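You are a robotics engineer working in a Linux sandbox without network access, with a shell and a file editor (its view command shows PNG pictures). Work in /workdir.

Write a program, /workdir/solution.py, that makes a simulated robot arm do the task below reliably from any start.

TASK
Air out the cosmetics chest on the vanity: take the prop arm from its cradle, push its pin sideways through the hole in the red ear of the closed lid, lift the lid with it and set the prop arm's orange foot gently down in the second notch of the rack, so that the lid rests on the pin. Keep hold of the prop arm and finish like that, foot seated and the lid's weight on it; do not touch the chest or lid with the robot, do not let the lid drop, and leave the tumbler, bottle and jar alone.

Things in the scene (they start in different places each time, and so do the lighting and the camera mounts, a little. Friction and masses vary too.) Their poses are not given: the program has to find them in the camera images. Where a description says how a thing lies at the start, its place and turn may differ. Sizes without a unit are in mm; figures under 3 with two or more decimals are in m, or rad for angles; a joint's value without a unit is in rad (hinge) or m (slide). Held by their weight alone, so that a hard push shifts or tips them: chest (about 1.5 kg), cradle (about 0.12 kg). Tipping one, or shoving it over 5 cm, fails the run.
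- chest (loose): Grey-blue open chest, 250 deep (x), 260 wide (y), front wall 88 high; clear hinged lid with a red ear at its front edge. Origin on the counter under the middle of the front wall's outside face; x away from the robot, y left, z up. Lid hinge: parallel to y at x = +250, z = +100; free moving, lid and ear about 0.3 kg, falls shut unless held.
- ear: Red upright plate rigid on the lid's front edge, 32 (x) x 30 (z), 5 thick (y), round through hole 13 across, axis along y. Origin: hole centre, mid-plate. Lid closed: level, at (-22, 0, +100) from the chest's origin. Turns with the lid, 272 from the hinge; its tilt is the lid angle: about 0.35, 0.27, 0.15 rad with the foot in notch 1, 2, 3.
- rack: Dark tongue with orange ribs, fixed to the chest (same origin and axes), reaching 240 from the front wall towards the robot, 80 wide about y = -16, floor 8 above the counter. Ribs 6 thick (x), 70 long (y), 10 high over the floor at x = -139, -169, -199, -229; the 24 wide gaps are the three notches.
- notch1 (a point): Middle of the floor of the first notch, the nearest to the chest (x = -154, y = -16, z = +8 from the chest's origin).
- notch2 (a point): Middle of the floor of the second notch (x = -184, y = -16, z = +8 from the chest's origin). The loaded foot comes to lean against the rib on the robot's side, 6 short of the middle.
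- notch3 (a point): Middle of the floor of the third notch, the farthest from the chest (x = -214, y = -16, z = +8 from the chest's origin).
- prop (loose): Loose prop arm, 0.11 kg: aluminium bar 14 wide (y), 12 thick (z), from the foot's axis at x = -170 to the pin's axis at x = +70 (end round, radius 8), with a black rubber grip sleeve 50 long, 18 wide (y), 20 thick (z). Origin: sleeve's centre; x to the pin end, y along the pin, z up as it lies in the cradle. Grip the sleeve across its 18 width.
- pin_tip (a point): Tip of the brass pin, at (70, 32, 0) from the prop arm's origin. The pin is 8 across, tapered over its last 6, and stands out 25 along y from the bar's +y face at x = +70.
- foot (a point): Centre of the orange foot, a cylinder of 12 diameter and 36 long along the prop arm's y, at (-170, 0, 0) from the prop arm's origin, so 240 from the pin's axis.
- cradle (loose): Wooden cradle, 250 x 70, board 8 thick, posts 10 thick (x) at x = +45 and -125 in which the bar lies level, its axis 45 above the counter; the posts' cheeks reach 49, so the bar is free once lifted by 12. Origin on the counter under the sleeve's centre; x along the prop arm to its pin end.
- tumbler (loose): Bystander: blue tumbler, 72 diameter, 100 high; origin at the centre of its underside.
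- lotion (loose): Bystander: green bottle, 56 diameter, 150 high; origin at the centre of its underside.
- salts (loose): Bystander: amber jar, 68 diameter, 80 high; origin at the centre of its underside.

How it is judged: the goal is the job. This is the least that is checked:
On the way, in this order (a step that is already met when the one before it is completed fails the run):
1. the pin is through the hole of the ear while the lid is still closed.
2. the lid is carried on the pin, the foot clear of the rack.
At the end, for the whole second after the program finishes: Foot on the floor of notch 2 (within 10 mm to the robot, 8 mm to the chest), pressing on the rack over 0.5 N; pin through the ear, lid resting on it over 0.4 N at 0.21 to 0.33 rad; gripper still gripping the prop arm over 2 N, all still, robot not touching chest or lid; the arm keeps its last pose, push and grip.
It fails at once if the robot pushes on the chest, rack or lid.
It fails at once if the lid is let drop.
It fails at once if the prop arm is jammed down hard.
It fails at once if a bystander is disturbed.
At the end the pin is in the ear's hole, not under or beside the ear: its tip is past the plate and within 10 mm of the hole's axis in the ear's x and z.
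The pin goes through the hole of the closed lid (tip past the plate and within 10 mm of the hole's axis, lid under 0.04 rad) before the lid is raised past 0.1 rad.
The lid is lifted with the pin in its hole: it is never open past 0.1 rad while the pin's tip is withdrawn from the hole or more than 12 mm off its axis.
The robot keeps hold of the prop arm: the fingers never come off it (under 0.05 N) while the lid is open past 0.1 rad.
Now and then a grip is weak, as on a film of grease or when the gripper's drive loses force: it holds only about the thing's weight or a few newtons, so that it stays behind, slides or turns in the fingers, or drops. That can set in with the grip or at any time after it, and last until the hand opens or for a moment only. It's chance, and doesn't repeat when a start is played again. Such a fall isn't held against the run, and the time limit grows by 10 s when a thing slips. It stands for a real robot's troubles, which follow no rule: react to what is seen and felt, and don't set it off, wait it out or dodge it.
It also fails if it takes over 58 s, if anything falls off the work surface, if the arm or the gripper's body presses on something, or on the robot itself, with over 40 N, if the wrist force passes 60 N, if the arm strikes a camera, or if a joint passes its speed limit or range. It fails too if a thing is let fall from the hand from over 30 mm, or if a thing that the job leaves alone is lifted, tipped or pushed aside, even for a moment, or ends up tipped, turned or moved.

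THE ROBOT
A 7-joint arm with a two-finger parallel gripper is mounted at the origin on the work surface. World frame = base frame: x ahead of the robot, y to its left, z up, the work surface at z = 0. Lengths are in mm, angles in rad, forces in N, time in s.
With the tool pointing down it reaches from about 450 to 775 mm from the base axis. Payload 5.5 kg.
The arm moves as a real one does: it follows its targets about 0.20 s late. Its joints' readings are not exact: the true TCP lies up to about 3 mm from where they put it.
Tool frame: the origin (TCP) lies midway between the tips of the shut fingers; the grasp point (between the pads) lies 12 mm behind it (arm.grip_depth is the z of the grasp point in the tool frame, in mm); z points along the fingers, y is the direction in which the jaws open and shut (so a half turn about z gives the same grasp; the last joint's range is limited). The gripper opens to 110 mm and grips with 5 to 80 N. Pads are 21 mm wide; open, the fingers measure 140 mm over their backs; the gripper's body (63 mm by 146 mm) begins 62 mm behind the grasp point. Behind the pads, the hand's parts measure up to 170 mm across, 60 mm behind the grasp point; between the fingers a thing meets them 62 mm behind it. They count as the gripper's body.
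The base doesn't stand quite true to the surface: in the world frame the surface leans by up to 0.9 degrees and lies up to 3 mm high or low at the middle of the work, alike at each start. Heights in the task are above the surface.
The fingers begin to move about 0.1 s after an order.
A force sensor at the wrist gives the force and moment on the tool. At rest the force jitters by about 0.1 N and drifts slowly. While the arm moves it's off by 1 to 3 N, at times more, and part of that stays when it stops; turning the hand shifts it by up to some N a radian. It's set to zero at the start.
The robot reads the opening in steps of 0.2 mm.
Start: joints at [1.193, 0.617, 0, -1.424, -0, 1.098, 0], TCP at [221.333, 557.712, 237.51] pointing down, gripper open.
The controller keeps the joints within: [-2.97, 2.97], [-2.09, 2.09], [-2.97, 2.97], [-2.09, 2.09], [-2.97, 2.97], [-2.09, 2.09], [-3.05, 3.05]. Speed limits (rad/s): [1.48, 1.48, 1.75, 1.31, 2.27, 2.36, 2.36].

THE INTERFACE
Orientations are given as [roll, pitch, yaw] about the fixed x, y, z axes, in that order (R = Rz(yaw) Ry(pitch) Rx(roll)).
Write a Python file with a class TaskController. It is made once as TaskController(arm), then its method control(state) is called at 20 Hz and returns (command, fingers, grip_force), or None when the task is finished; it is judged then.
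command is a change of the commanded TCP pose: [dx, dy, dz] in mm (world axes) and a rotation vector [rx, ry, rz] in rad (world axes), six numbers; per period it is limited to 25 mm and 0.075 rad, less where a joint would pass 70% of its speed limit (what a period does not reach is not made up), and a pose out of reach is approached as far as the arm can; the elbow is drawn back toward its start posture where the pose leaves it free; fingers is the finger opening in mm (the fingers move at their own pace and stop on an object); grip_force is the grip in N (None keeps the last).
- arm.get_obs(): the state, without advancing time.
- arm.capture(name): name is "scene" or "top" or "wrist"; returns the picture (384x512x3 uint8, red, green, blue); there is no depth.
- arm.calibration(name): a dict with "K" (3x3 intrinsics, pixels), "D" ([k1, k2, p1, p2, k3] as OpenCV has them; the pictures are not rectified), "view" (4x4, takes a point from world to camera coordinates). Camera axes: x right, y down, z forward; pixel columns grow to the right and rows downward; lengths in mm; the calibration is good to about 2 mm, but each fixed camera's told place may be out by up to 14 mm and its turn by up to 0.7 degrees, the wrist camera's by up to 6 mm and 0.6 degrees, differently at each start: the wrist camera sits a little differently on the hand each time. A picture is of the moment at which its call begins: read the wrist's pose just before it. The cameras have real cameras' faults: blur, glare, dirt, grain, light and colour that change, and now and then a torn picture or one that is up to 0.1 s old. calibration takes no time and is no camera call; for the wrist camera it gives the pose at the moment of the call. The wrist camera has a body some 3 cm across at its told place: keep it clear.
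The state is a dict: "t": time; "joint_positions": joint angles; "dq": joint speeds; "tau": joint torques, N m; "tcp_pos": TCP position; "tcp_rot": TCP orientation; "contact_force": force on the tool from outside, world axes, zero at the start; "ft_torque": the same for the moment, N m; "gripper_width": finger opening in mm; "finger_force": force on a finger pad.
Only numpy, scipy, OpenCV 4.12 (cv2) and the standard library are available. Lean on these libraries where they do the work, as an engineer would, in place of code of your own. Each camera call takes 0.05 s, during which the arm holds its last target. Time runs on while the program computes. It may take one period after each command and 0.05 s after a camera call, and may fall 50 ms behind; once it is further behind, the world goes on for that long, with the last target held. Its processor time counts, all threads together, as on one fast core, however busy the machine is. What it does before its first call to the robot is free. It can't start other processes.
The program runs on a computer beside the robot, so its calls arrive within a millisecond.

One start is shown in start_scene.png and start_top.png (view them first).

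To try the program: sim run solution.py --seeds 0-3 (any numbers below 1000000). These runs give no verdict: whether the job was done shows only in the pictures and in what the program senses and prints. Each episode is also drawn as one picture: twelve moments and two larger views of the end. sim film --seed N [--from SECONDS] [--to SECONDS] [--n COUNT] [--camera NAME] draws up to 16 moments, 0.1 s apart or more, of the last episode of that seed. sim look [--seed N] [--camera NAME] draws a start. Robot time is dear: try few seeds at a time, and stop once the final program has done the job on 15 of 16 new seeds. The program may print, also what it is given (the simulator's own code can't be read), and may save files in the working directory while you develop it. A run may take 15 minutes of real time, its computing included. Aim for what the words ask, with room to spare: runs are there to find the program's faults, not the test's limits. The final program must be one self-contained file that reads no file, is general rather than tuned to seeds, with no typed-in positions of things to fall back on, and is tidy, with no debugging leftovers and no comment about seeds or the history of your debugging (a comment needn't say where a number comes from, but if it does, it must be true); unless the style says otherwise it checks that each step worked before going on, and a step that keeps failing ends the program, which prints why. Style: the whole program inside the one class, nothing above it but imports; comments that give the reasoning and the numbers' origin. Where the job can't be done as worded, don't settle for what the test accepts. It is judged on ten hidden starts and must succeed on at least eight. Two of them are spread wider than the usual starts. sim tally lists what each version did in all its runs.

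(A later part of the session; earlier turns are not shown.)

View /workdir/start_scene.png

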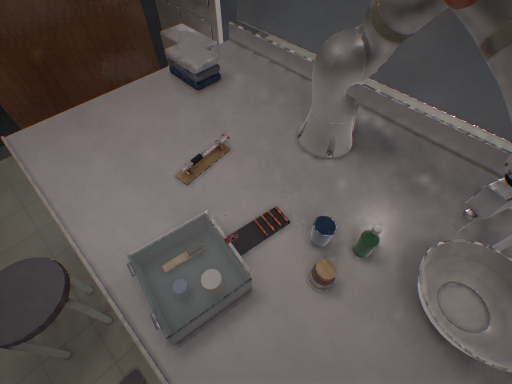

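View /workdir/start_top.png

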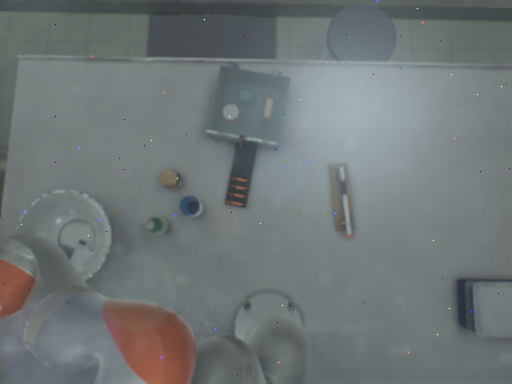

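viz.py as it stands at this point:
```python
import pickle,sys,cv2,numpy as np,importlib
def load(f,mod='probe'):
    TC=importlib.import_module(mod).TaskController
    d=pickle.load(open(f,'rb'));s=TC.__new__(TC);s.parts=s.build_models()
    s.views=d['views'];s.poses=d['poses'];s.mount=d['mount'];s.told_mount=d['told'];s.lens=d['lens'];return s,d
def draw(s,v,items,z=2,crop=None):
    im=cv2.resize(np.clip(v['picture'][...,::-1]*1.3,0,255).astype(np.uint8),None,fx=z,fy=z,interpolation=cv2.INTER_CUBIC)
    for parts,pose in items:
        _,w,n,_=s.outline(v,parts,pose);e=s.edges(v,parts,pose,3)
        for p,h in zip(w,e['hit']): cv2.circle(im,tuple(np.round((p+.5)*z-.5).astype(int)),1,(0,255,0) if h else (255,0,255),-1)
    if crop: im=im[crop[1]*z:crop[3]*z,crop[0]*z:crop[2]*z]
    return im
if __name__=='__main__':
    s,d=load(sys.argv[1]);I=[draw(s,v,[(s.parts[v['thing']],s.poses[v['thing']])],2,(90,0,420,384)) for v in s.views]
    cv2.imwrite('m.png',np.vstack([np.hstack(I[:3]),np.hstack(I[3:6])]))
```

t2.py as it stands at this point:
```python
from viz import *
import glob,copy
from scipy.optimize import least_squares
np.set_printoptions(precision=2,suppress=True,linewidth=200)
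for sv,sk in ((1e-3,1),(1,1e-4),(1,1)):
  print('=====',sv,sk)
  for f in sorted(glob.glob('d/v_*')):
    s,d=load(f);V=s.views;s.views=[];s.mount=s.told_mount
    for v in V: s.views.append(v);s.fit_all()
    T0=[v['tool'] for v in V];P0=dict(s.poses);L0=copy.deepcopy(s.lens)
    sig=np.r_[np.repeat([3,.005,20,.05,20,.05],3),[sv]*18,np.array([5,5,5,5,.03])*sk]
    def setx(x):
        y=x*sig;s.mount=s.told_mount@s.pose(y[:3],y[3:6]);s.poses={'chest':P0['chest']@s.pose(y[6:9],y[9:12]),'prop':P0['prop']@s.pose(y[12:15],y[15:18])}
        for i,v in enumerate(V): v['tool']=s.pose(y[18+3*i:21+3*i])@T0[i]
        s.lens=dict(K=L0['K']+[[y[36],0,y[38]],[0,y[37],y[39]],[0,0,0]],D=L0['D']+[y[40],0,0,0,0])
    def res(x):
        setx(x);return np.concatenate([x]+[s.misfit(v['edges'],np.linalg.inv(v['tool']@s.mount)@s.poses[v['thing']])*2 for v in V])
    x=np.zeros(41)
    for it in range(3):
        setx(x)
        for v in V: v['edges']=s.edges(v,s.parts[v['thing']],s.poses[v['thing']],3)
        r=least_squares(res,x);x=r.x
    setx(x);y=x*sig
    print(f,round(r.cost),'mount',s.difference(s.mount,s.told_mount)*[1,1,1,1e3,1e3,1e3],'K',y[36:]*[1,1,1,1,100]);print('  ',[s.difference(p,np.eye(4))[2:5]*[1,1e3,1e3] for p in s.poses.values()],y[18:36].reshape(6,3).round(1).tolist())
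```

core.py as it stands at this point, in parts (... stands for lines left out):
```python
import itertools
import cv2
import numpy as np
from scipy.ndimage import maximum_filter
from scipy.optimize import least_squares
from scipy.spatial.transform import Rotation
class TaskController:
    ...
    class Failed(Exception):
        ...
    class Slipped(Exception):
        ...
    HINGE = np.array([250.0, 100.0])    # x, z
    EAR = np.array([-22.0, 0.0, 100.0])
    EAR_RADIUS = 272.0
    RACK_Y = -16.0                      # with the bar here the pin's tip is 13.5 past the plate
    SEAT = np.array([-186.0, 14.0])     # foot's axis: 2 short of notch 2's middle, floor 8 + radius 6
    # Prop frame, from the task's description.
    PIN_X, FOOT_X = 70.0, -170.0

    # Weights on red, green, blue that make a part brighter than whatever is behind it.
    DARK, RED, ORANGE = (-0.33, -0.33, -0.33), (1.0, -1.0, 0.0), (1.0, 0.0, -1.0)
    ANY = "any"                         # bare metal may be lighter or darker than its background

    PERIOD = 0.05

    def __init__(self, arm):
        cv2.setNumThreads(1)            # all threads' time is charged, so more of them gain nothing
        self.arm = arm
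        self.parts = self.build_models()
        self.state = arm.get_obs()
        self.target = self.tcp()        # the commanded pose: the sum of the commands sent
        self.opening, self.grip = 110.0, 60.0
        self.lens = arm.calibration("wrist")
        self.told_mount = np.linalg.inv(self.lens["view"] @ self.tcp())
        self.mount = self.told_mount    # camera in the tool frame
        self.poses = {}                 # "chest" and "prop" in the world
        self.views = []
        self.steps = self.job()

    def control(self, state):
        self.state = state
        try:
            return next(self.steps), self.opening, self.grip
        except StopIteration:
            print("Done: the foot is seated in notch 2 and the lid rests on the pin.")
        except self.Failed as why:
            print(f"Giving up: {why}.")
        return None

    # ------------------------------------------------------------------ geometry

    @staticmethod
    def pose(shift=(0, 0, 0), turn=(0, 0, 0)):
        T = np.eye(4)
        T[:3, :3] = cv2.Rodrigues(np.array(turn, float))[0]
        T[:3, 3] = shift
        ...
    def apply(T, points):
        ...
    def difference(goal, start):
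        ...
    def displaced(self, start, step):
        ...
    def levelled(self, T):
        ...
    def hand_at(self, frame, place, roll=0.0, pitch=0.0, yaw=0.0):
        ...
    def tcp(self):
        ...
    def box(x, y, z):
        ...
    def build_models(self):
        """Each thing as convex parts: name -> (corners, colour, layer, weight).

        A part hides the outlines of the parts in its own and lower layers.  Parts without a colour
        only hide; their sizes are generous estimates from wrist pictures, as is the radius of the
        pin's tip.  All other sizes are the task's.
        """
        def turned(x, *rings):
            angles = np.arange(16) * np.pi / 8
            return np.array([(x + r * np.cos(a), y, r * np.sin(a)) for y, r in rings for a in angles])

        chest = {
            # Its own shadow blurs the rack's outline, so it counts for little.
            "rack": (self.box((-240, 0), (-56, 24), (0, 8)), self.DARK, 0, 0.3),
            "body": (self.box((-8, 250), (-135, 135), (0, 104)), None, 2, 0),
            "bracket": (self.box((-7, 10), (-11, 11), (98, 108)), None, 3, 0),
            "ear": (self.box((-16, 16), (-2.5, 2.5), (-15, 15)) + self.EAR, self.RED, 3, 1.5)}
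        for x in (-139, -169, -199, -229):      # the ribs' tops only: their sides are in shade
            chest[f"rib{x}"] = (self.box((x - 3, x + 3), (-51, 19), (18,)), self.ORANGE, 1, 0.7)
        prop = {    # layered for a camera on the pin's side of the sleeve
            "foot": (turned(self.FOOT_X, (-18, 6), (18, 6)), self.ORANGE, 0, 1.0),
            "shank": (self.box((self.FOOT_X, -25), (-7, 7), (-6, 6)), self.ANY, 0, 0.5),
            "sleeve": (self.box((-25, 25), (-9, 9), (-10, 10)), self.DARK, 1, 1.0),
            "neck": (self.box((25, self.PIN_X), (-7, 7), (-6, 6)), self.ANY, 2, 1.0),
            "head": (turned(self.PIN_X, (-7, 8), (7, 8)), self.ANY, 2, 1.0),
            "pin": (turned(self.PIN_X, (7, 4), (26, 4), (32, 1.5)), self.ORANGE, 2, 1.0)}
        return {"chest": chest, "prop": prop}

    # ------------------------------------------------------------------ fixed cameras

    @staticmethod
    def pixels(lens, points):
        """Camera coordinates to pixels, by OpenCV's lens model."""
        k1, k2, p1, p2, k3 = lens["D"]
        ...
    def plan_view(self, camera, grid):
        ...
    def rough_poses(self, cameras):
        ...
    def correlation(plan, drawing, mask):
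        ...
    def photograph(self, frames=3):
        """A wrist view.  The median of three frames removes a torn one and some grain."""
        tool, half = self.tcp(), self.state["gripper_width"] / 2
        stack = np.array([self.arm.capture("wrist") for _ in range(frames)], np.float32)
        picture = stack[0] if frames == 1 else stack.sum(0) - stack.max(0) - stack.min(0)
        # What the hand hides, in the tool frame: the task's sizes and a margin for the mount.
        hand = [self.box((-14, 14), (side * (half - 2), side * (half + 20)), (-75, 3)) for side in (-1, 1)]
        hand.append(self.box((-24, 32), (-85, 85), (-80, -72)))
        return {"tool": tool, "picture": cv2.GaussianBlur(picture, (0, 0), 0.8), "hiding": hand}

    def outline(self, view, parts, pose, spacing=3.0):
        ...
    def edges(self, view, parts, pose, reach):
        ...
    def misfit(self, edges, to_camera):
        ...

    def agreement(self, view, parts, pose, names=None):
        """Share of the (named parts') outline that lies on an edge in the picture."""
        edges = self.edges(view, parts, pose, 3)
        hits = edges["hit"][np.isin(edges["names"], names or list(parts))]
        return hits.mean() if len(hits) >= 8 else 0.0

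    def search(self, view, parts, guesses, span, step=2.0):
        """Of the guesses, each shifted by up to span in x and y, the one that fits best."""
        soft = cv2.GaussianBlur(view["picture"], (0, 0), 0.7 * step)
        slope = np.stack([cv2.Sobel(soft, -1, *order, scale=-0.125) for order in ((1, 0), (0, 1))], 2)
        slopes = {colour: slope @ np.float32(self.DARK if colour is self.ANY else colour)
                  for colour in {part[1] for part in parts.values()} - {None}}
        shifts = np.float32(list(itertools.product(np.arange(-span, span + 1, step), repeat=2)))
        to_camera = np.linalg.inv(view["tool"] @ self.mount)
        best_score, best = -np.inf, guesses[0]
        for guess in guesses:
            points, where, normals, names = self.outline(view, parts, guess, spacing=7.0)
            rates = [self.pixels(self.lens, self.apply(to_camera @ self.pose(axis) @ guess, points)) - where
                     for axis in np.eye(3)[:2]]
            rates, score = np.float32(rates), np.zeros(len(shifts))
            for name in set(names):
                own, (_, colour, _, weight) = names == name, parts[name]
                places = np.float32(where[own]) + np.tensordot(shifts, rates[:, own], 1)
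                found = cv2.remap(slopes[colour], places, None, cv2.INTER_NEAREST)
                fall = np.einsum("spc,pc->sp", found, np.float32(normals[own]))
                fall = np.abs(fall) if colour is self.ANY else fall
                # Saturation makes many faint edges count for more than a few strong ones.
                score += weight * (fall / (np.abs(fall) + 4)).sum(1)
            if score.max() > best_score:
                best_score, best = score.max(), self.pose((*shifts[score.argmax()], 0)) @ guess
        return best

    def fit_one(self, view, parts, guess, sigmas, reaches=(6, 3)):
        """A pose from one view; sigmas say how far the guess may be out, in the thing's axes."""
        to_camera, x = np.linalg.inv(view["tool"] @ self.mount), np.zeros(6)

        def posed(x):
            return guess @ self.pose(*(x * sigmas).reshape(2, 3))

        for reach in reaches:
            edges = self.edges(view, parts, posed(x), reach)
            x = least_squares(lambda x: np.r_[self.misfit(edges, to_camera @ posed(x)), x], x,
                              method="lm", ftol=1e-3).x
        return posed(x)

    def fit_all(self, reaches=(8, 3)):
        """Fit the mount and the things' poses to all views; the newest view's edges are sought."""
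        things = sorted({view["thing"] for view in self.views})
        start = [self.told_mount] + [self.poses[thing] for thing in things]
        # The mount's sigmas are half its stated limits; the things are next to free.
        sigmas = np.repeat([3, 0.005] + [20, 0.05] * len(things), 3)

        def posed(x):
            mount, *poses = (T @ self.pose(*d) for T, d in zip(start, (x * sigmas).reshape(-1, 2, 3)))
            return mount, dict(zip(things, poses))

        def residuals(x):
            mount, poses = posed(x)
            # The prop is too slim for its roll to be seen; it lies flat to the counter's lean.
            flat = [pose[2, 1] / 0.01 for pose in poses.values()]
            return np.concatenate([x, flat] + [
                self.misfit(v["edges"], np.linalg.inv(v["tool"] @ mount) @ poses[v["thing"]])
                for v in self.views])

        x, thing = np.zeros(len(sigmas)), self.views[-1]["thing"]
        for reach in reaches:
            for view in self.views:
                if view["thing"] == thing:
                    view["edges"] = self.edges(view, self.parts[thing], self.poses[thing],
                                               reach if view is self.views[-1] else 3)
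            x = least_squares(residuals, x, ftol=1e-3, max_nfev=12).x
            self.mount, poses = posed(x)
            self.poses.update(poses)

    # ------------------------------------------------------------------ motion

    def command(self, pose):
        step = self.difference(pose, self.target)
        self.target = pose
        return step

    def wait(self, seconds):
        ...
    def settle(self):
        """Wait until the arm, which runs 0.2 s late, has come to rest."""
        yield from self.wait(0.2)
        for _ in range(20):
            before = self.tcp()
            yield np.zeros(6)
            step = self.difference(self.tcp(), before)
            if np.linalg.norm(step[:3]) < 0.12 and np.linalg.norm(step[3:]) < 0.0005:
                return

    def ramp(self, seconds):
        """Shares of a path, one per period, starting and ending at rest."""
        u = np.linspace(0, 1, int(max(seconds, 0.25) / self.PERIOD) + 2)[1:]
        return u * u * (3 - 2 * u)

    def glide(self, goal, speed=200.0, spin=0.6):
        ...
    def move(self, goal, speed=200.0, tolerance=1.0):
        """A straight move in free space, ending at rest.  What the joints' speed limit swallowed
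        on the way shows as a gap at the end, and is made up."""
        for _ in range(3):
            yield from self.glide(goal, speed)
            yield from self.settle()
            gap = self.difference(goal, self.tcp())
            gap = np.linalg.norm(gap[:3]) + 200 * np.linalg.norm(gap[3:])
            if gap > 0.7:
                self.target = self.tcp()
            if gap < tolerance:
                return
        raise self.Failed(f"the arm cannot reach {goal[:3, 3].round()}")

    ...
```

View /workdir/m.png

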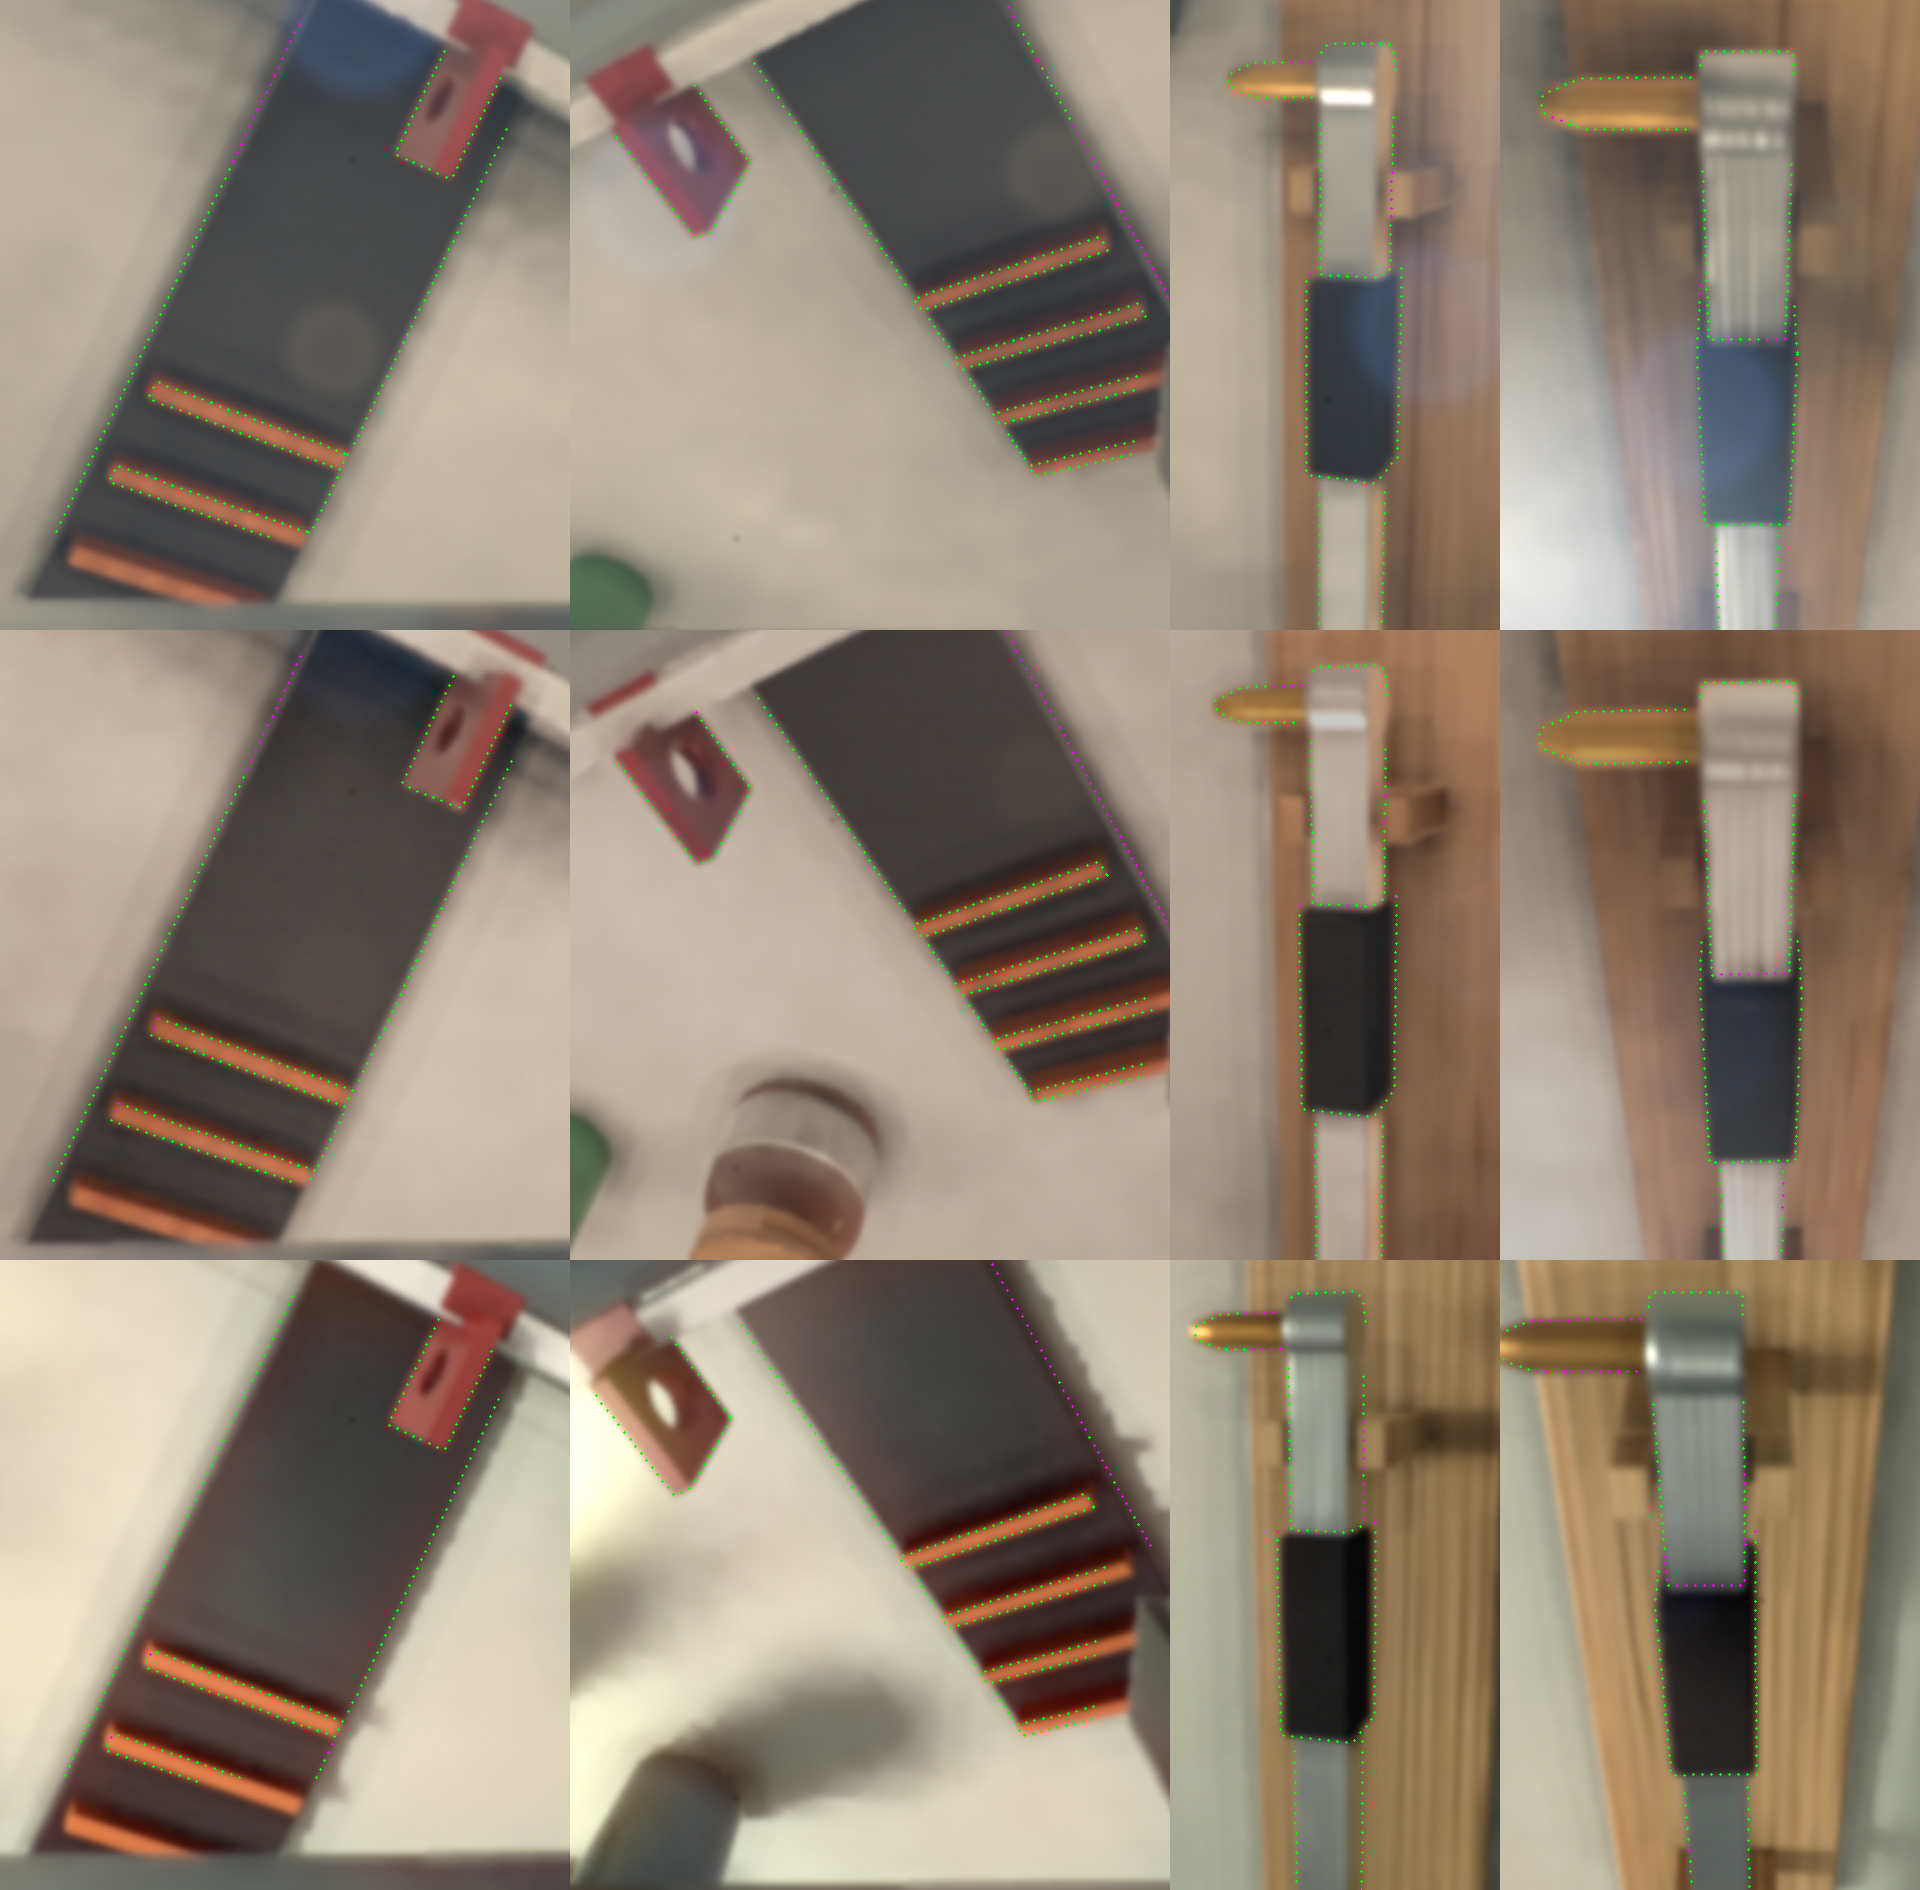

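```bash
cd /workdir; cat > t2.py <<'E'
from viz import *
import glob,copy
from scipy.optimize import least_squares
np.set_printoptions(precision=2,suppress=True,linewidth=200)
for gam,sv in ((1,.4),(2.2,.01),(2.2,.4)):
  print('=====',gam,sv)
  for f in sorted(glob.glob('d/v_*')):
    s,d=load(f);V=s.views;s.views=[];s.mount=s.told_mount
    p=s.parts['prop'];p['shank']=(s.box((-170,-25),(-7,7),(6,)),s.ANY,0,.5);p['neck']=(s.box((25,70),(-7,7),(6,)),s.ANY,2,1);p['pin']=(p['pin'][0],None,2,0)
    for v in V:
        m=v['picture'].mean();v['picture']=(m*(v['picture'].clip(0)/m)**gam/gam**.5).astype(np.float32)
    for v in V: s.views.append(v);s.fit_all()
    T0=[v['tool'] for v in V];P0=dict(s.poses)
    sig=np.r_[np.repeat([3,.005,20,.01,20,.01],3),[sv]*18]
    def setx(x):
        y=x*sig;s.mount=s.told_mount@s.pose(y[:3],y[3:6]);s.poses={'chest':s.levelled(P0['chest'])@s.pose(y[6:9],y[9:12]),'prop':s.levelled(P0['prop'])@s.pose(y[12:15],y[15:18])}
        for i,v in enumerate(V): v['tool']=s.pose(y[18+3*i:21+3*i])@T0[i]
    def res(x):
        setx(x);return np.concatenate([x]+[s.misfit(v['edges'],np.linalg.inv(v['tool']@s.mount)@s.poses[v['thing']])*1.5 for v in V])
    x=np.zeros(36)
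    for it in range(4):
        setx(x)
        for v in V: v['edges']=s.edges(v,s.parts[v['thing']],s.poses[v['thing']],3)
        r=least_squares(res,x);x=r.x
    setx(x);y=x*sig
    print(f,round(r.cost),'mount',s.difference(s.mount,s.told_mount)*[1,1,1,1e3,1e3,1e3]);print('  ',[s.difference(p,np.eye(4))[2:5]*[1,1e3,1e3] for p in s.poses.values()],y[18:36].reshape(6,3).round(1).tolist())
    P={str(k):(s.box((-10.5,10.5),(k*55.2,k*58.2),(-27,0)),s.DARK,0,1) for k in(-1,1)}
    o=[]
    for v in V:
        v=dict(v,hiding=[],tool=np.eye(4));o.append(s.fit_one(v,P,np.eye(4),np.array([5,5,5,1e-5,1e-5,1e-5]),(8,5,3))[:3,3])
    print('   pads',np.median(o,0),np.std(o,0))
E
python3 t2.py
```

```text
===== 1 0.4
d/v_680_12.pkl 138 mount [-4.8   0.98 -1.61  0.64  3.99 -7.53]
   [array([-1.33,  2.65, -0.9 ]), array([40.34, 16.2 , -5.32])] [[0.1, -0.1, 0.0], [-0.1, -0.1, 0.1], [-0.0, 0.2, -0.2], [0.1, 0.0, 0.1], [-0.1, -0.3, 0.4], [-0.0, 0.3, -0.4]]
   pads [ 0.99  0.3  -0.8 ] [0.08 0.05 0.08]
d/v_680_124.pkl 150 mount [-4.17  3.07  1.8   8.88  0.54  1.84]
   [array([-2.51, -0.56, -1.27]), array([39.36, 13.61, -4.47])] [[-0.1, -0.3, -0.1], [0.1, 0.1, -0.2], [-0.0, 0.2, 0.2], [0.3, -0.1, 0.2], [0.2, -0.4, 0.2], [-0.5, 0.5, -0.4]]
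   pads [-0.1   1.03  0.22] [0.1  0.04 0.08]
d/v_680_180.pkl 85 mount [-2.47 -4.07  3.76 -2.52  2.81 -0.07]
   [array([-4.21, 12.3 , -0.26]), array([37.2 ,  3.38,  3.3 ])] [[0.2, -0.1, -0.1], [0.1, 0.2, -0.1], [-0.3, -0.1, 0.2], [-0.1, 0.2, -0.2], [-0.7, 0.6, 0.4], [0.8, -0.8, -0.2]]
   pads [1.26 1.25 3.05] [0.18 0.03 0.06]
===== 2.2 0.01
d/v_680_12.pkl 130 mount [-3.31  2.5  -1.65  2.47 -2.26 -5.82]
   [array([-1.32, -7.3 , -6.41]), array([41.13, 19.71, -2.11])] [[-0.0, -0.0, -0.0], [-0.0, 0.0, 0.0], [0.0, 0.0, -0.0], [0.0, -0.0, 0.0], [0.0, -0.0, -0.0], [-0.0, 0.0, 0.0]]
   pads [ 1.57  1.72 -0.03] [0.09 0.05 0.19]
d/v_680_124.pkl 122 mount [-1.92  4.54  0.79 14.55 -3.6   5.64]
   [array([-0.28, -5.33, -8.42]), array([40.96, 23.05,  7.13])] [[-0.0, -0.0, 0.0], [0.0, 0.0, 0.0], [0.0, 0.0, -0.0], [0.0, -0.0, -0.0], [0.0, -0.0, 0.0], [-0.0, 0.0, -0.0]]
   pads [ 1.56  2.09 -0.52] [0.12 0.09 0.15]
d/v_680_180.pkl 85 mount [-0.61 -4.66  0.78 -3.15 -2.25  1.66]
   [array([-7.07, 12.05, 11.73]), array([40.58,  3.36, -3.18])] [[-0.0, -0.0, 0.0], [0.0, 0.0, -0.0], [0.0, -0.0, 0.0], [-0.0, 0.0, -0.0], [-0.0, 0.0, 0.0], [0.0, -0.0, -0.0]]
   pads [2.62 0.86 0.54] [0.23 0.08 0.25]
===== 2.2 0.4
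d/v_680_12.pkl 132 mount [-3.68  1.34 -1.14  0.37 -0.56 -3.38]
   [array([-1.43, -4.95, -5.61]), array([40.66, 15.18,  4.11])] [[-0.0, -0.1, -0.1], [-0.1, -0.1, 0.4], [0.1, 0.2, -0.3], [0.0, 0.0, -0.2], [0.1, -0.3, 0.4], [-0.1, 0.3, -0.1]]
   pads [1.37 1.12 0.34] [0.12 0.04 0.19]
d/v_680_124.pkl 120 mount [-2.14  3.55  1.05 11.57 -3.61  5.66]
   [array([-0.52, -2.59, -8.81]), array([40.69, 12.11,  1.85])] [[-0.1, -0.0, -0.1], [0.0, -0.0, 0.2], [0.1, 0.1, -0.0], [0.1, -0.1, -0.1], [0.1, -0.1, 0.3], [-0.2, 0.3, -0.1]]
   pads [ 1.32  1.51 -0.27] [0.09 0.08 0.16]
d/v_680_180.pkl 85 mount [-0.5  -3.19  1.7  -1.91 -4.98  5.34]
   [array([-8.53,  9.2 , 10.79]), array([39.89, -9.17, -9.02])] [[-0.2, 0.0, 0.1], [0.2, 0.2, -0.1], [-0.0, -0.2, 0.1], [-0.2, 0.1, -0.2], [-0.3, 0.4, 0.1], [0.4, -0.5, 0.1]]
   pads [2.12 2.45 1.77] [0.28 0.1  0.31]
```

```bash
cd /workdir; python3 - <<'E'
s=open('core.py').read()
def rep(a,b):
    global s
    assert s.count(a)==1,a
    s=s.replace(a,b)
def between(a,b,new):
    global s
    i=s.index(a);j=s.index(b,i);s=s[:i]+new+s[j:]
between('    # Weights on red','    ANY =','''    # Weights on red, green, blue that make a part brighter than whatever is behind it.
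    DARK, RED = (-0.33, -0.33, -0.33), (1.0, -1.0, 0.0)
    ORANGE, BRASS = (1.0, 0.0, -1.0), (0.6, 0.4, -1.0)
''')
rep('''    PERIOD = 0.05
''','''    PERIOD = 0.05
    GRIP = 70.0                         # friction alone keeps the long bar from turning in the pads
''')
rep('110.0, 60.0','110.0, self.GRIP')
rep('''        self.views = []
''','''        self.views = []
        self.cradle = None              # where the prop lay at first
        self.held = None                # the prop in the tool frame
        self.wrenches = []
''')
rep('''        self.state = state
''','''        self.state = state
        self.wrenches.append(np.r_[state["contact_force"], state["ft_torque"]])
''')
between('        prop = {    #','    # ----------','''        # Layered for a camera on the pin's side of the sleeve.  Of the bar only the top counts:
        # its sides mirror what it lies on.
        prop = {
            "foot": (turned(self.FOOT_X, (-18, 6), (18, 6)), self.ORANGE, 0, 1.0),
            "shank": (self.box((self.FOOT_X, -25), (-7, 7), (6,)), self.ANY, 0, 0.5),
            "sleeve": (self.box((-25, 25), (-9, 9), (-10, 10)), self.DARK, 1, 1.0),
            "neck": (self.box((25, self.PIN_X), (-7, 7), (6,)), self.ANY, 2, 1.0),
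            "head": (turned(self.PIN_X, (-7, 8), (7, 8)), self.ANY, 2, 1.0),
            "pin": (turned(self.PIN_X, (7, 4), (26, 4), (32, 1.5)), self.BRASS, 2, 0.3)}
        # Brass is hard to tell from the cradle's wood, but stands out once the prop is carried.
        carried = dict(prop, pin=(*prop["pin"][:3], 1.0))
        # The pads of the wide open hand; their length and thickness are from wrist pictures.
        pads = {f"pad{side}": (self.box((-10.5, 10.5), (55.2 * side, 58.2 * side), (-27, 0)),
                               self.DARK, 0, 0.5) for side in (-1, 1)}
        return {"chest": chest, "prop": prop, "carried": carried, "pads": pads,
                "ear": {name: chest[name] for name in ("ear", "bracket")}}

''')
rep('''stack.min(0)
''','''stack.min(0)
        # Squaring about undoes the camera's gamma, which makes blurred bright things look too big.
        picture = picture * picture / (1.4 * picture.mean())
''')
between('    def search(','    def fit_one','''    def search(self, view, parts, guesses, span, step=2.0, axes=(0, 1)):
        """Of the guesses, each shifted by up to span along two axes, the one that fits best."""
        to_camera = np.linalg.inv(view["tool"] @ self.mount)
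        step_pixels = step * self.lens["K"][0, 0] / (to_camera @ guesses[0])[2, 3]
        soft = cv2.GaussianBlur(view["picture"], (0, 0), 0.6 * step_pixels)
        slope = np.stack([cv2.Sobel(soft, -1, *order, scale=-0.125) for order in ((1, 0), (0, 1))], 2)
        slopes = {colour: np.tensordot(slope, np.float32(self.DARK if colour is self.ANY else colour), 1)
                  for colour in {part[1] for part in parts.values()} - {None}}
        grid = list(itertools.product(np.arange(-span, span + 1, step), repeat=2))
        shifts = np.array(grid) @ np.eye(3)[list(axes)]
        seen_shifts = np.float32(shifts @ to_camera[:3, :3].T)[:, None]
        best_score, best = -np.inf, guesses[0]
        for guess in guesses:
            points, _, normals, names = self.outline(view, parts, guess, spacing=8.0)
            points, score = np.float32(self.apply(to_camera @ guess, points)), np.zeros(len(shifts))
            for name in set(names):
                own, (_, colour, _, weight) = names == name, parts[name]
                places = np.float32(self.pixels(self.lens, points[own] + seen_shifts))
                found = cv2.remap(slopes[colour], places, None, cv2.INTER_NEAREST)
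                fall = np.einsum("spc,pc->sp", found, np.float32(normals[own]))
                fall = np.abs(fall) if colour is self.ANY else fall
                # Saturation makes many faint edges count for more than a few strong ones.
                score += weight * (fall / (np.abs(fall) + 3)).sum(1)
            if score.max() > best_score:
                best_score, best = score.max(), self.pose(shifts[score.argmax()]) @ guess
        return best

''')
between('    def fit_all(','    # ----------','''    def fit_all(self, lean):
        """Fit the mount and the things' poses to all views.  lean is how far from level the
        newest view's thing is likely to lie."""
        things, newest = sorted({view["thing"] for view in self.views}), self.views[-1]["thing"]
        start = [self.told_mount] + [self.poses[thing] for thing in things]
        # The mount's sigmas are half its stated limits; the things are next to free.
        sigmas = np.repeat([3, 0.005] + [20, 0.2] * len(things), 3)

        def posed(x):
            mount, *poses = (T @ self.pose(*d) for T, d in zip(start, (x * sigmas).reshape(-1, 2, 3)))
            return mount, dict(zip(things, poses))

        def residuals(x):
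            mount, poses = posed(x)
            flat = [poses[thing][2, :2] / (lean if thing == newest else 0.01) for thing in things]
            seen = [self.misfit(v["edges"], np.linalg.inv(v["tool"] @ mount) @ poses[v["thing"]])
                    for v in self.views]
            return np.concatenate([x, self.misfit(self.pad_edges, np.linalg.inv(mount)), *flat, *seen])

        x = np.zeros(len(sigmas))
        x[:6] = self.difference(np.linalg.inv(self.told_mount) @ self.mount, np.eye(4)) / sigmas[:6]
        for reach in (8, 3, 3):
            for view in self.views:
                if view["thing"] == newest:
                    view["edges"] = self.edges(view, self.parts[newest], self.poses[newest],
                                               reach if view is self.views[-1] else 3)
            x = least_squares(residuals, x, ftol=1e-3, max_nfev=10).x
            self.mount, poses = posed(x)
            self.poses.update(poses)

    def find_pads(self, view):
        """The open pads tie the camera to the place where the fingers will really close."""
        view, parts = dict(view, tool=np.eye(4), hiding=[]), self.parts["pads"]
        pads = self.search(view, parts, [np.eye(4)], 9, step=1.0)
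        pads = self.fit_one(view, parts, pads, [3, 3, 3, 0, 0, 0])
        self.pad_edges = self.edges(view, parts, pads, 3)
        self.mount = np.linalg.inv(pads) @ self.mount

''')
rep('''        self.views = []
''','''        self.views, self.pad_edges = [], None
''')
s=s[:s.index('    # ------------------------------------------------------------------ motion')]
open('core.py','w').write(s)
E
cat > job.py <<'E'
    # ------------------------------------------------------------------ motion

    def command(self, pose):
        step = self.difference(pose, self.target)
        self.target = pose
        return step

    def wait(self, seconds):
        for _ in range(round(seconds / self.PERIOD)):
            yield np.zeros(6)

    def settle(self):
        """Wait until the arm, which runs 0.2 s late, has come to rest."""
        yield from self.wait(0.15)
        for _ in range(20):
            before = self.tcp()
            yield np.zeros(6)
            step = self.difference(self.tcp(), before)
            if np.linalg.norm(step[:3]) < 0.12 and np.linalg.norm(step[3:]) < 0.0005:
                break
        # What the joints' speed limit swallowed is not made up, so take the commanded pose afresh.
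        if self.distance(self.target, self.tcp()) > 0.8:
            self.target = self.tcp()

    def distance(self, a, b):
        """How far two poses differ, turns counted at the foot's distance from the hand."""
        step = self.difference(a, b)
        return np.linalg.norm(step[:3]) - self.FOOT_X * np.linalg.norm(step[3:])

    def wrench(self, periods=3):
        return np.mean(self.wrenches[-periods:], 0)

    def ramp(self, seconds):
        """Shares of a path, one per period, starting and ending at rest."""
        u = np.linspace(0, 1, int(max(seconds, 0.25) / self.PERIOD) + 2)[1:]
        return u * u * (3 - 2 * u)

    def line(self, goal, speed):
        """Poses from the commanded one to goal.  Turning at a mean 0.6 rad/s keeps the joints
        under the controller's speed cap."""
        step = self.difference(goal, self.target)
        seconds = max(np.linalg.norm(step[:3]) / speed, np.linalg.norm(step[3:]) / 0.6)
        return [self.displaced(self.target, share * step) for share in self.ramp(seconds)]

    def follow(self, path, limit, watch=False):
        """Run a path and come to rest.  Returns False if it was cut short because the force changed
        by more than limit.  With watch, a slip of the prop stops it too and is raised."""
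        before, clear = self.wrench()[:3], True
        for k, pose in enumerate(path + [path[-1]] * 2):
            yield self.command(pose)
            slipped = watch and not self.grip_holds(look=k % 6 == 5)
            clear = np.linalg.norm(self.wrench(2)[:3] - before) < limit
            if slipped or not clear:
                yield self.command(self.tcp())      # take back the lead that the target has
                if slipped:
                    yield from self.settle()
                    raise self.Slipped("the prop slipped in the fingers")
                break
        yield from self.settle()
        return clear

    def move(self, goal, speed=200.0, tolerance=1.0, watch=False):
        """A straight move through free space.  10 N is well over the sensor's error in motion."""
        for _ in range(3):
            if not (yield from self.follow(self.line(goal, speed), 10.0, watch)):
                if watch and not self.grip_holds():
                    raise self.Slipped("the prop slipped and touched something")
                raise self.Failed("the hand met something where the way should be free")
            if self.distance(goal, self.tcp()) < tolerance:
                return
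        raise self.Failed(f"the arm cannot reach {goal[:3, 3].round()}")

    # ------------------------------------------------------------------ finding the things

    def add_view(self, view, thing, lean=0.01):
        """Take a view into the fit; returns how well the thing's outline then lies on edges."""
        self.views.append(dict(view, thing=thing))
        self.fit_all(lean)
        return self.agreement(view, self.parts[thing], self.poses[thing])

    def turns(self, pose, most, step):
        return [pose @ self.pose(turn=(0, 0, yaw)) for yaw in np.arange(-most, most + 1e-6, step)]

    def find_chest(self):
        for cameras in (("top", "scene"), ("scene", "top"), ("top",)):
            self.poses = self.rough_poses(cameras)
            self.views, self.mount = [], self.told_mount
            # The fingers stay over 160 high in these views: the tallest bystander is 150.
            yield from self.move(self.hand_at(self.poses["chest"], (-100, -10, 200)), tolerance=20)
            view = self.photograph()
            self.find_pads(view)
            self.poses["chest"] = self.search(view, self.parts["chest"],
                                              self.turns(self.poses["chest"], 0.18, 0.03), 45, 2.5)
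            if self.add_view(view, "chest") < 0.6:
                continue
            # Turning the hand between views is what tells the mount's error from the chest's place.
            for stand in (((-75, 30, 185), -0.25, -0.1, 0.4), ((-60, -45, 180), 0.25, 0.2, -0.4)):
                yield from self.move(self.hand_at(self.levelled(self.poses["chest"]), *stand), tolerance=20)
                view = self.photograph()
                self.add_view(view, "chest")
            if self.agreement(view, self.parts["ear"], self.poses["chest"]) > 0.5:
                return
        raise self.Failed("the chest and its ear were not found")

    def find_prop(self, strayed):
        """Measure the prop near self.poses["prop"]: in its cradle, or strayed after a slip."""
        guess, parts = self.levelled(self.poses["prop"]), self.parts["prop"]
        for wide in (strayed, True, True):
            lean = 0.1 if strayed else 0.01
            self.views = [view for view in self.views if view["thing"] != "prop"]
            self.opening = 110.0
            above = self.hand_at(guess, (-40, 0, (230 if wide else 195) - guess[2, 3]))
            yield from self.move(above, tolerance=20)
            view = self.photograph()
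            if wide:    # on the counter, on the rack's ribs or in the cradle
                guesses = [turned for z in (10, 25, 45)
                           for turned in self.turns(self.pose((0, 0, z - guess[2, 3])) @ guess, 0.72, 0.06)]
                found = self.search(view, parts, guesses, 100, 5.0)
                found = self.search(view, parts, self.turns(found, 0.06, 0.02), 10)
            else:
                found = self.search(view, parts, self.turns(guess, 0.18, 0.03), 45, 2.5)
            self.poses["prop"] = found
            if self.add_view(view, "prop", lean) > 0.5:
                side = self.hand_at(self.levelled(self.poses["prop"]), (-20, -20, 150 - found[2, 3]), 0.3)
                yield from self.move(side, tolerance=20)
                if self.add_view(self.photograph(), "prop", lean) > 0.55:
                    return
            guess = found
        raise self.Failed("the prop arm was not found")

    # ------------------------------------------------------------------ gripping

    def clearance(self, tool):
        """Least distance from the gripper's body and the wrist camera to the chest and its ear."""
        body = self.box((-32, 0, 32), np.linspace(-80, 80, 9), (-72,))
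        camera = self.mount[:3, 3] + self.box(*[(-17, 0, 17)] * 3)
        points = self.apply(np.linalg.inv(self.poses["chest"]) @ tool, np.r_[body, camera])
        solids = [self.parts["chest"][name][0] for name in ("body", "ear")]
        return min(np.linalg.norm(points - np.clip(points, solid.min(0), solid.max(0)), axis=1).min()
                   for solid in solids)

    def in_cradle(self, prop):
        off = np.linalg.inv(self.cradle) @ prop
        return abs(off[0, 3]) < 20 and abs(off[1, 3]) < 8 and abs(off[1, 0]) < 0.08 and off[2, 3] > -8

    def grasp_pose(self, prop):
        """The prop ends pitched up by 0.73 rad.  Leaning the hand the other way when gripping keeps
        the wrist from being stretched straight then, so lean as far as room and reach allow."""
        if self.in_cradle(prop):
            tilts, height = (0.35, 0.25, 0.15, 0.0), 0.0
        else:
            # The fingertips stay 3 above whatever the sleeve lies on, and above the rack if near it.
            x, y, z = self.apply(np.linalg.inv(self.poses["chest"]), prop[:3, 3])
            near_rack = x > -270 and abs(y - self.RACK_Y) < 80
            floor = max(z - 10, (18 if x < -115 else 8) if near_rack else -np.inf)
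            tilts, height = (0.15, 0.0, -0.15), floor + 4 - self.arm.grip_depth - z
        frame = self.levelled(prop)
        options = [self.hand_at(frame, (0, 0, height), pitch=tilt) @ self.pose((0, 0, -self.arm.grip_depth))
                   for tilt in tilts]
        for tool in options:
            # The wrist, 284 behind the TCP by the start pose, must stay within the stated reach.
            if self.clearance(tool) > 18 and np.hypot(*self.apply(tool, (0, 0, -284))[:2]) < 770:
                return tool
        return max(options[::-1], key=self.clearance)

    def pick_up(self):
        grasp = self.grasp_pose(self.poses["prop"])
        self.opening = 44.0
        yield from self.move(self.pose((0, 0, 45)) @ grasp, speed=150, tolerance=3)
        self.add_view(self.photograph(), "prop", 0.01 if self.in_cradle(self.poses["prop"]) else 0.1)
        grasp = self.grasp_pose(self.poses["prop"])
        if not (yield from self.follow(self.line(grasp, 60), 6.0)):
            yield from self.follow(self.line(self.pose((0, 0, 2)) @ self.tcp(), 30), np.inf)
        self.opening, self.grip = 0.0, self.GRIP
        for _ in range(30):
            yield np.zeros(6)
            if self.state["finger_force"] > 0.8 * self.GRIP:
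                break
        yield from self.wait(0.1)
        # The pads square the sleeve to themselves; only x, z and pitch stay as they were.
        held = np.linalg.inv(self.tcp()) @ self.poses["prop"]
        held = self.pose(held[:3, 3] * (1, 0, 1), (0, np.arctan2(-held[2, 0], held[0, 0]), 0))
        self.held = self.fit_one(self.hand_view(self.photograph()), self.parts["prop"], held,
                                 [0.7, 0.7, 0.5, 0, 0.004, 0.004])
        if not self.grip_holds():
            raise self.Slipped("the grip on the sleeve did not take")

    def hand_view(self, view):
        """A view for measuring the held prop in the tool frame; the ear may hide part of the pin."""
        hiding = list(view["hiding"])
        if self.threaded:
            hiding.append(self.apply(np.linalg.inv(view["tool"]) @ self.lid_pose(), self.parts["ear"]["ear"][0]))
        return dict(view, tool=np.eye(4), hiding=hiding)

    def has_prop(self):
        return self.state["gripper_width"] > 10

    def grip_holds(self, look=True):
        """Is the 18 wide sleeve squeezed, and is the prop seen where it was in the hand?"""
        if abs(self.state["gripper_width"] - 18) > 3 or self.state["finger_force"] < 0.3 * self.GRIP:
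            return False
        if not look:
            return True
        marks, parts = [(0, 0, 0), (self.PIN_X, 0, 0)], self.parts["prop"]
        for _ in range(3):      # one bad picture is no slip
            view = self.hand_view(self.photograph(1))
            now = self.fit_one(view, parts, self.held, [2, 0.3, 1.5, 0, 0.03, 0], reaches=(6,))
            moved = np.linalg.norm(self.apply(now, marks) - self.apply(self.held, marks), axis=1).max()
            self.note("watch", view, now, moved, self.agreement(view, parts, now))
            if moved < 2.0 and self.agreement(view, parts, now) > 0.5:
                return True
        return False

    # ------------------------------------------------------------------ pin, lid and foot

    def pin_and_foot(self, tool=None):
        """Where the pin's and the foot's axes cross the bar, in the chest's frame."""
        tool = self.tcp() if tool is None else tool
        return self.apply(np.linalg.inv(self.poses["chest"]) @ tool @ self.held,
                          [(self.PIN_X, 0, 0), (self.FOOT_X, 0, 0)])

    def angles(self, pin, foot):
        """The pin's angle about the hinge and the prop's pitch, from (x, z) points."""
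        return (np.arctan2(pin[1] - self.HINGE[1], self.HINGE[0] - pin[0]),
                np.arctan2(pin[1] - foot[1], pin[0] - foot[0]))

    def angles_for_foot(self, foot):
        """The same for a given foot, with the pin on the ear's circle (upper crossing)."""
        length, to_hinge = self.PIN_X - self.FOOT_X, self.HINGE - foot
        gap = np.linalg.norm(to_hinge)
        pitch = (np.arctan2(to_hinge[1], to_hinge[0])
                 + np.arccos((length ** 2 + gap ** 2 - self.EAR_RADIUS ** 2) / (2 * length * gap)))
        return self.angles(foot + length * np.array([np.cos(pitch), np.sin(pitch)]), foot)

    def tool_for(self, lid_angle, pitch, y=RACK_Y):
        x, z = self.HINGE + self.EAR_RADIUS * np.array([-np.cos(lid_angle), np.sin(lid_angle)])
        return (self.poses["chest"] @ self.pose((x, y, z), (0, -pitch, 0))
                @ self.pose((-self.PIN_X, 0, 0)) @ np.linalg.inv(self.held))

    def lid_pose(self):
        """The chest's frame turned with a lid that hangs on the pin by the hole's 2.5 of play."""
        angle = max(self.angles(*self.pin_and_foot()[:, ::2])[0] - 2.5 / self.EAR_RADIUS, 0)
        hinge = np.insert(self.HINGE, 1, 0)
        return self.poses["chest"] @ self.pose(hinge, (0, angle, 0)) @ self.pose(-hinge)

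    def see_ear(self, view, expected, sigma):
        """The ear's pose (as a chest frame) from close by, or None if it is not about there."""
        prop = [self.apply(self.held, self.parts["prop"][name][0]) for name in ("pin", "head", "neck")]
        view = dict(view, hiding=view["hiding"] + prop)
        found = self.fit_one(view, self.parts["ear"], expected, [*sigma, 0, 0, 0], reaches=(12, 5, 3))
        self.note("ear", view, found, (np.linalg.inv(expected) @ found)[:3, 3], self.agreement(view, self.parts["ear"], found))
        return found if self.agreement(view, self.parts["ear"], found) > 0.5 else None

    def carry_to_ear(self):
        # Straight up out of the cradle's cheeks, then back until the pin is well before the ear.
        yield from self.move(self.pose((0, 0, 75 - (self.target @ self.held)[2, 3])) @ self.target,
                             speed=50, tolerance=3, watch=True)
        if not self.grip_holds():
            raise self.Slipped("the prop did not come up with the hand")
        too_far = self.pin_and_foot()[0, 0] + 40
        if too_far > 0:
            back = self.pose(-too_far * self.poses["chest"][:3, 0]) @ self.target
            yield from self.move(back, speed=80, tolerance=3, watch=True)
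        # The foot dips only at the end of the way, when it has left the cradle behind.
        yield from self.move(self.tool_for(0, self.ENTRY_PITCH, self.ENTRY_Y), speed=140, watch=True)

    def thread_pin(self):
        # Height is what the camera judges worst, so a blocked pin tries higher and lower next.
        for rise in (0, 0, 3, -3):
            # Pin and ear are measured in the same picture, so the arm's own error drops out.
            view = self.photograph()
            held = self.fit_one(self.hand_view(view), self.parts["carried"], self.held,
                                     [0.7, 0.5, 0.5, 0, 0.006, 0.003])
            self.note("held", self.hand_view(view), held, self.apply(np.linalg.inv(self.held) @ held, [(70, 0, 0), (-170, 0, 0)]).ravel())
            self.held = held
            chest = self.see_ear(view, self.poses["chest"], (1.5, 1.5, 0.7))
            if chest is None:
                continue
            self.poses["chest"] = chest
            entry, through = (self.tool_for(rise / self.EAR_RADIUS, self.ENTRY_PITCH, y)
                              for y in (self.ENTRY_Y + 4, self.RACK_Y))
            yield from self.move(entry, speed=20, watch=True)
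            self.threaded = True
            # 3.5 N is about half of what would slide the 1.5 kg chest.
            if (yield from self.follow(self.line(through, 16), 3.5, watch=True)):
                return
            yield from self.follow(self.line(entry, 30), np.inf)
            self.threaded = False
        raise self.Failed("the pin does not go through the ear")

    def swing(self, lid_angle, pitch, seconds):
        """A path that keeps the pin on the ear's circle."""
        start = np.array(self.angles(*self.pin_and_foot(self.target)[:, ::2]))
        return [self.tool_for(*(start + share * ((lid_angle, pitch) - start))) for share in self.ramp(seconds)]

    def lid_is_on_pin(self):
        return any(self.see_ear(self.photograph(), self.lid_pose(), (2, 1, 2)) is not None for _ in range(2))

    def lift_lid(self):
        # First by 0.06 rad only, to see the ear come along while a mistake is still harmless.
        for angles, seconds in (((0.06, self.ENTRY_PITCH + 0.1), 0.6),
                                (self.angles_for_foot(self.SEAT + (0, self.HOVER)), 2.2)):
            if not (yield from self.follow(self.swing(*angles, seconds), 8.0, watch=True)):
                raise self.Slipped("the lid resists being lifted")
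            if not self.lid_is_on_pin():
                raise self.Slipped("the ear did not come along with the pin")

    def seat_foot(self):
        def tool_at(height):
            return self.tool_for(*self.angles_for_foot(self.SEAT + (0, height)))

        yield from self.wait(0.2)
        free = self.wrench(4)
        for height in np.arange(self.HOVER, -7, -0.25):
            yield self.command(tool_at(height))
            if (self.wrench(1) - free)[2] > 2.5:
                yield self.command(self.tcp())
                break
        yield from self.wait(2)
        self.grip_holds(); self.lid_is_on_pin()

    ENTRY_PITCH, ENTRY_Y, HOVER = 0.1, -46.0, 22.0
    threaded = False

    def job(self):
        yield from self.find_chest()
        yield from self.find_prop(strayed=False)
        self.cradle = self.poses["prop"]
        try:
            yield from self.pick_up()
            yield from self.carry_to_ear()
            yield from self.thread_pin()
            yield from self.lift_lid()
            yield from self.seat_foot()
        except self.Slipped as why:
            yield from self.wait(1)
            raise self.Failed(why)
E
cat > hook.py <<'E'

import pickle, inspect, traceback
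np.set_printoptions(precision=2,suppress=True,linewidth=200)
_B=TaskController
class TaskController(_B):
    def __init__(s,arm):
        s.notes=[];s.log=[];s.phase='';s.wl=[];super().__init__(arm)
    def note(s,k,view,pose,*a):
        s.notes.append((k,s.state['t'],dict(view,picture=view['picture'].astype(np.float16)),pose,s.held,a))
        if k!='watch': print('   ',k,*[np.round(x,2) for x in a])
        else: s.wl.append(a)
    def control(s,st):
        try: r=super().control(st)
        except Exception: print(traceback.format_exc());r=None
        s.log.append((s.phase,st,s.target,None if s.held is None else s.pin_and_foot()))
        if r is None:
            f='d/r_%d_%d.pkl'%tuple(s.poses['chest'][:2,3]);print(f,'watch max',np.max(s.wl or [0],0),'min',np.min(s.wl or [0],0))
            pickle.dump(dict(views=s.views,poses=s.poses,mount=s.mount,told=s.told_mount,lens=s.lens,notes=s.notes,log=s.log),open(f,'wb'))
        return r
def _w(n):
    def g(s,*a,**k):
        s.phase=n;r=yield from getattr(_B,n)(s,*a,**k)
        x=''
        if n.startswith('find'):
            th=n[5:];x=(s.difference(s.poses[th],np.eye(4)),[round(float(s.agreement(v,s.parts[th],s.poses[th])),2) for v in s.views if v['thing']==th])
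        if n=='pick_up': x=(s.held[:3,3],round(s.held[2,0],2),s.state['gripper_width'],round(s.state['finger_force'],1))
        if n=='lift_lid': x=(s.state['joint_positions'],)
        if n=='seat_foot': x=(s.pin_and_foot()[1],)
        print(round(s.state['t'],1),n,*x);return r
    setattr(TaskController,n,g)
for _n in 'find_chest find_prop pick_up carry_to_ear thread_pin lift_lid seat_foot put_down unthread'.split():
    if hasattr(_B,_n): _w(_n)
E
cat core.py job.py hook.py > probe.py; sim run probe.py --seeds 0-2
```

```text
seed 0: ran (18.73 s, 1.38 s of it while the program computed)
  peaks (forces smoothed over 0.04 s; joint_speed as a share of its limit): {'wrist_N': 1.94, 'joint_speed': 0.48}
  printed:
    8.1 find_chest [693.65 118.5   -1.53   0.01  -0.    -0.17] [1.0, 0.89, 0.83]
    11.7 find_prop [ 556.38 -211.43   39.17    0.01    0.01    0.35] [0.94, 0.72]
    15.0 pick_up [  0.01   1.08 -13.05] -0.34 17.472 70.0
    Giving up: the prop slipped in the fingers.
    d/r_694_118.pkl watch max [4.73 0.81] min [1.58 0.72]
seed 1: ran (17.59 s, 1.29 s of it while the program computed)
  peaks (forces smoothed over 0.04 s; joint_speed as a share of its limit): {'wrist_N': 2.36, 'joint_speed': 0.62}
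  printed:
    8.1 find_chest [691.09 156.22  -1.61   0.     0.     0.16] [0.98, 0.94, 0.88]
    11.8 find_prop [ 553.99 -238.04   40.97   -0.      0.01    0.3 ] [0.86, 0.86]
    Giving up: the grip on the sleeve did not take.
    d/r_691_156.pkl watch max [2.23 0.52] min [2.06 0.51]
seed 2: ran (17.92 s, 1.32 s of it while the program computed)
  peaks (forces smoothed over 0.04 s; joint_speed as a share of its limit): {'wrist_N': 1.98, 'joint_speed': 0.37}
  printed:
    8.6 find_chest [681.95  -3.67  -2.05   0.     0.    -0.14] [0.99, 0.92, 0.87]
    11.9 find_prop [ 591.59 -213.41   40.09    0.02   -0.      0.15] [0.87, 0.76]
    15.1 pick_up [ -0.61   0.13 -12.97] -0.34 17.472 70.0
    Giving up: the prop slipped in the fingers.
    d/r_682_-4.pkl watch max [1.62 0.77] min [1.62 0.77]
seed 0 drawn, picture: /workdir/pics/film_10_0.png
seed 1 drawn, picture: /workdir/pics/film_10_1.png
seed 2 drawn, picture: /workdir/pics/film_10_2.png
3 run
```

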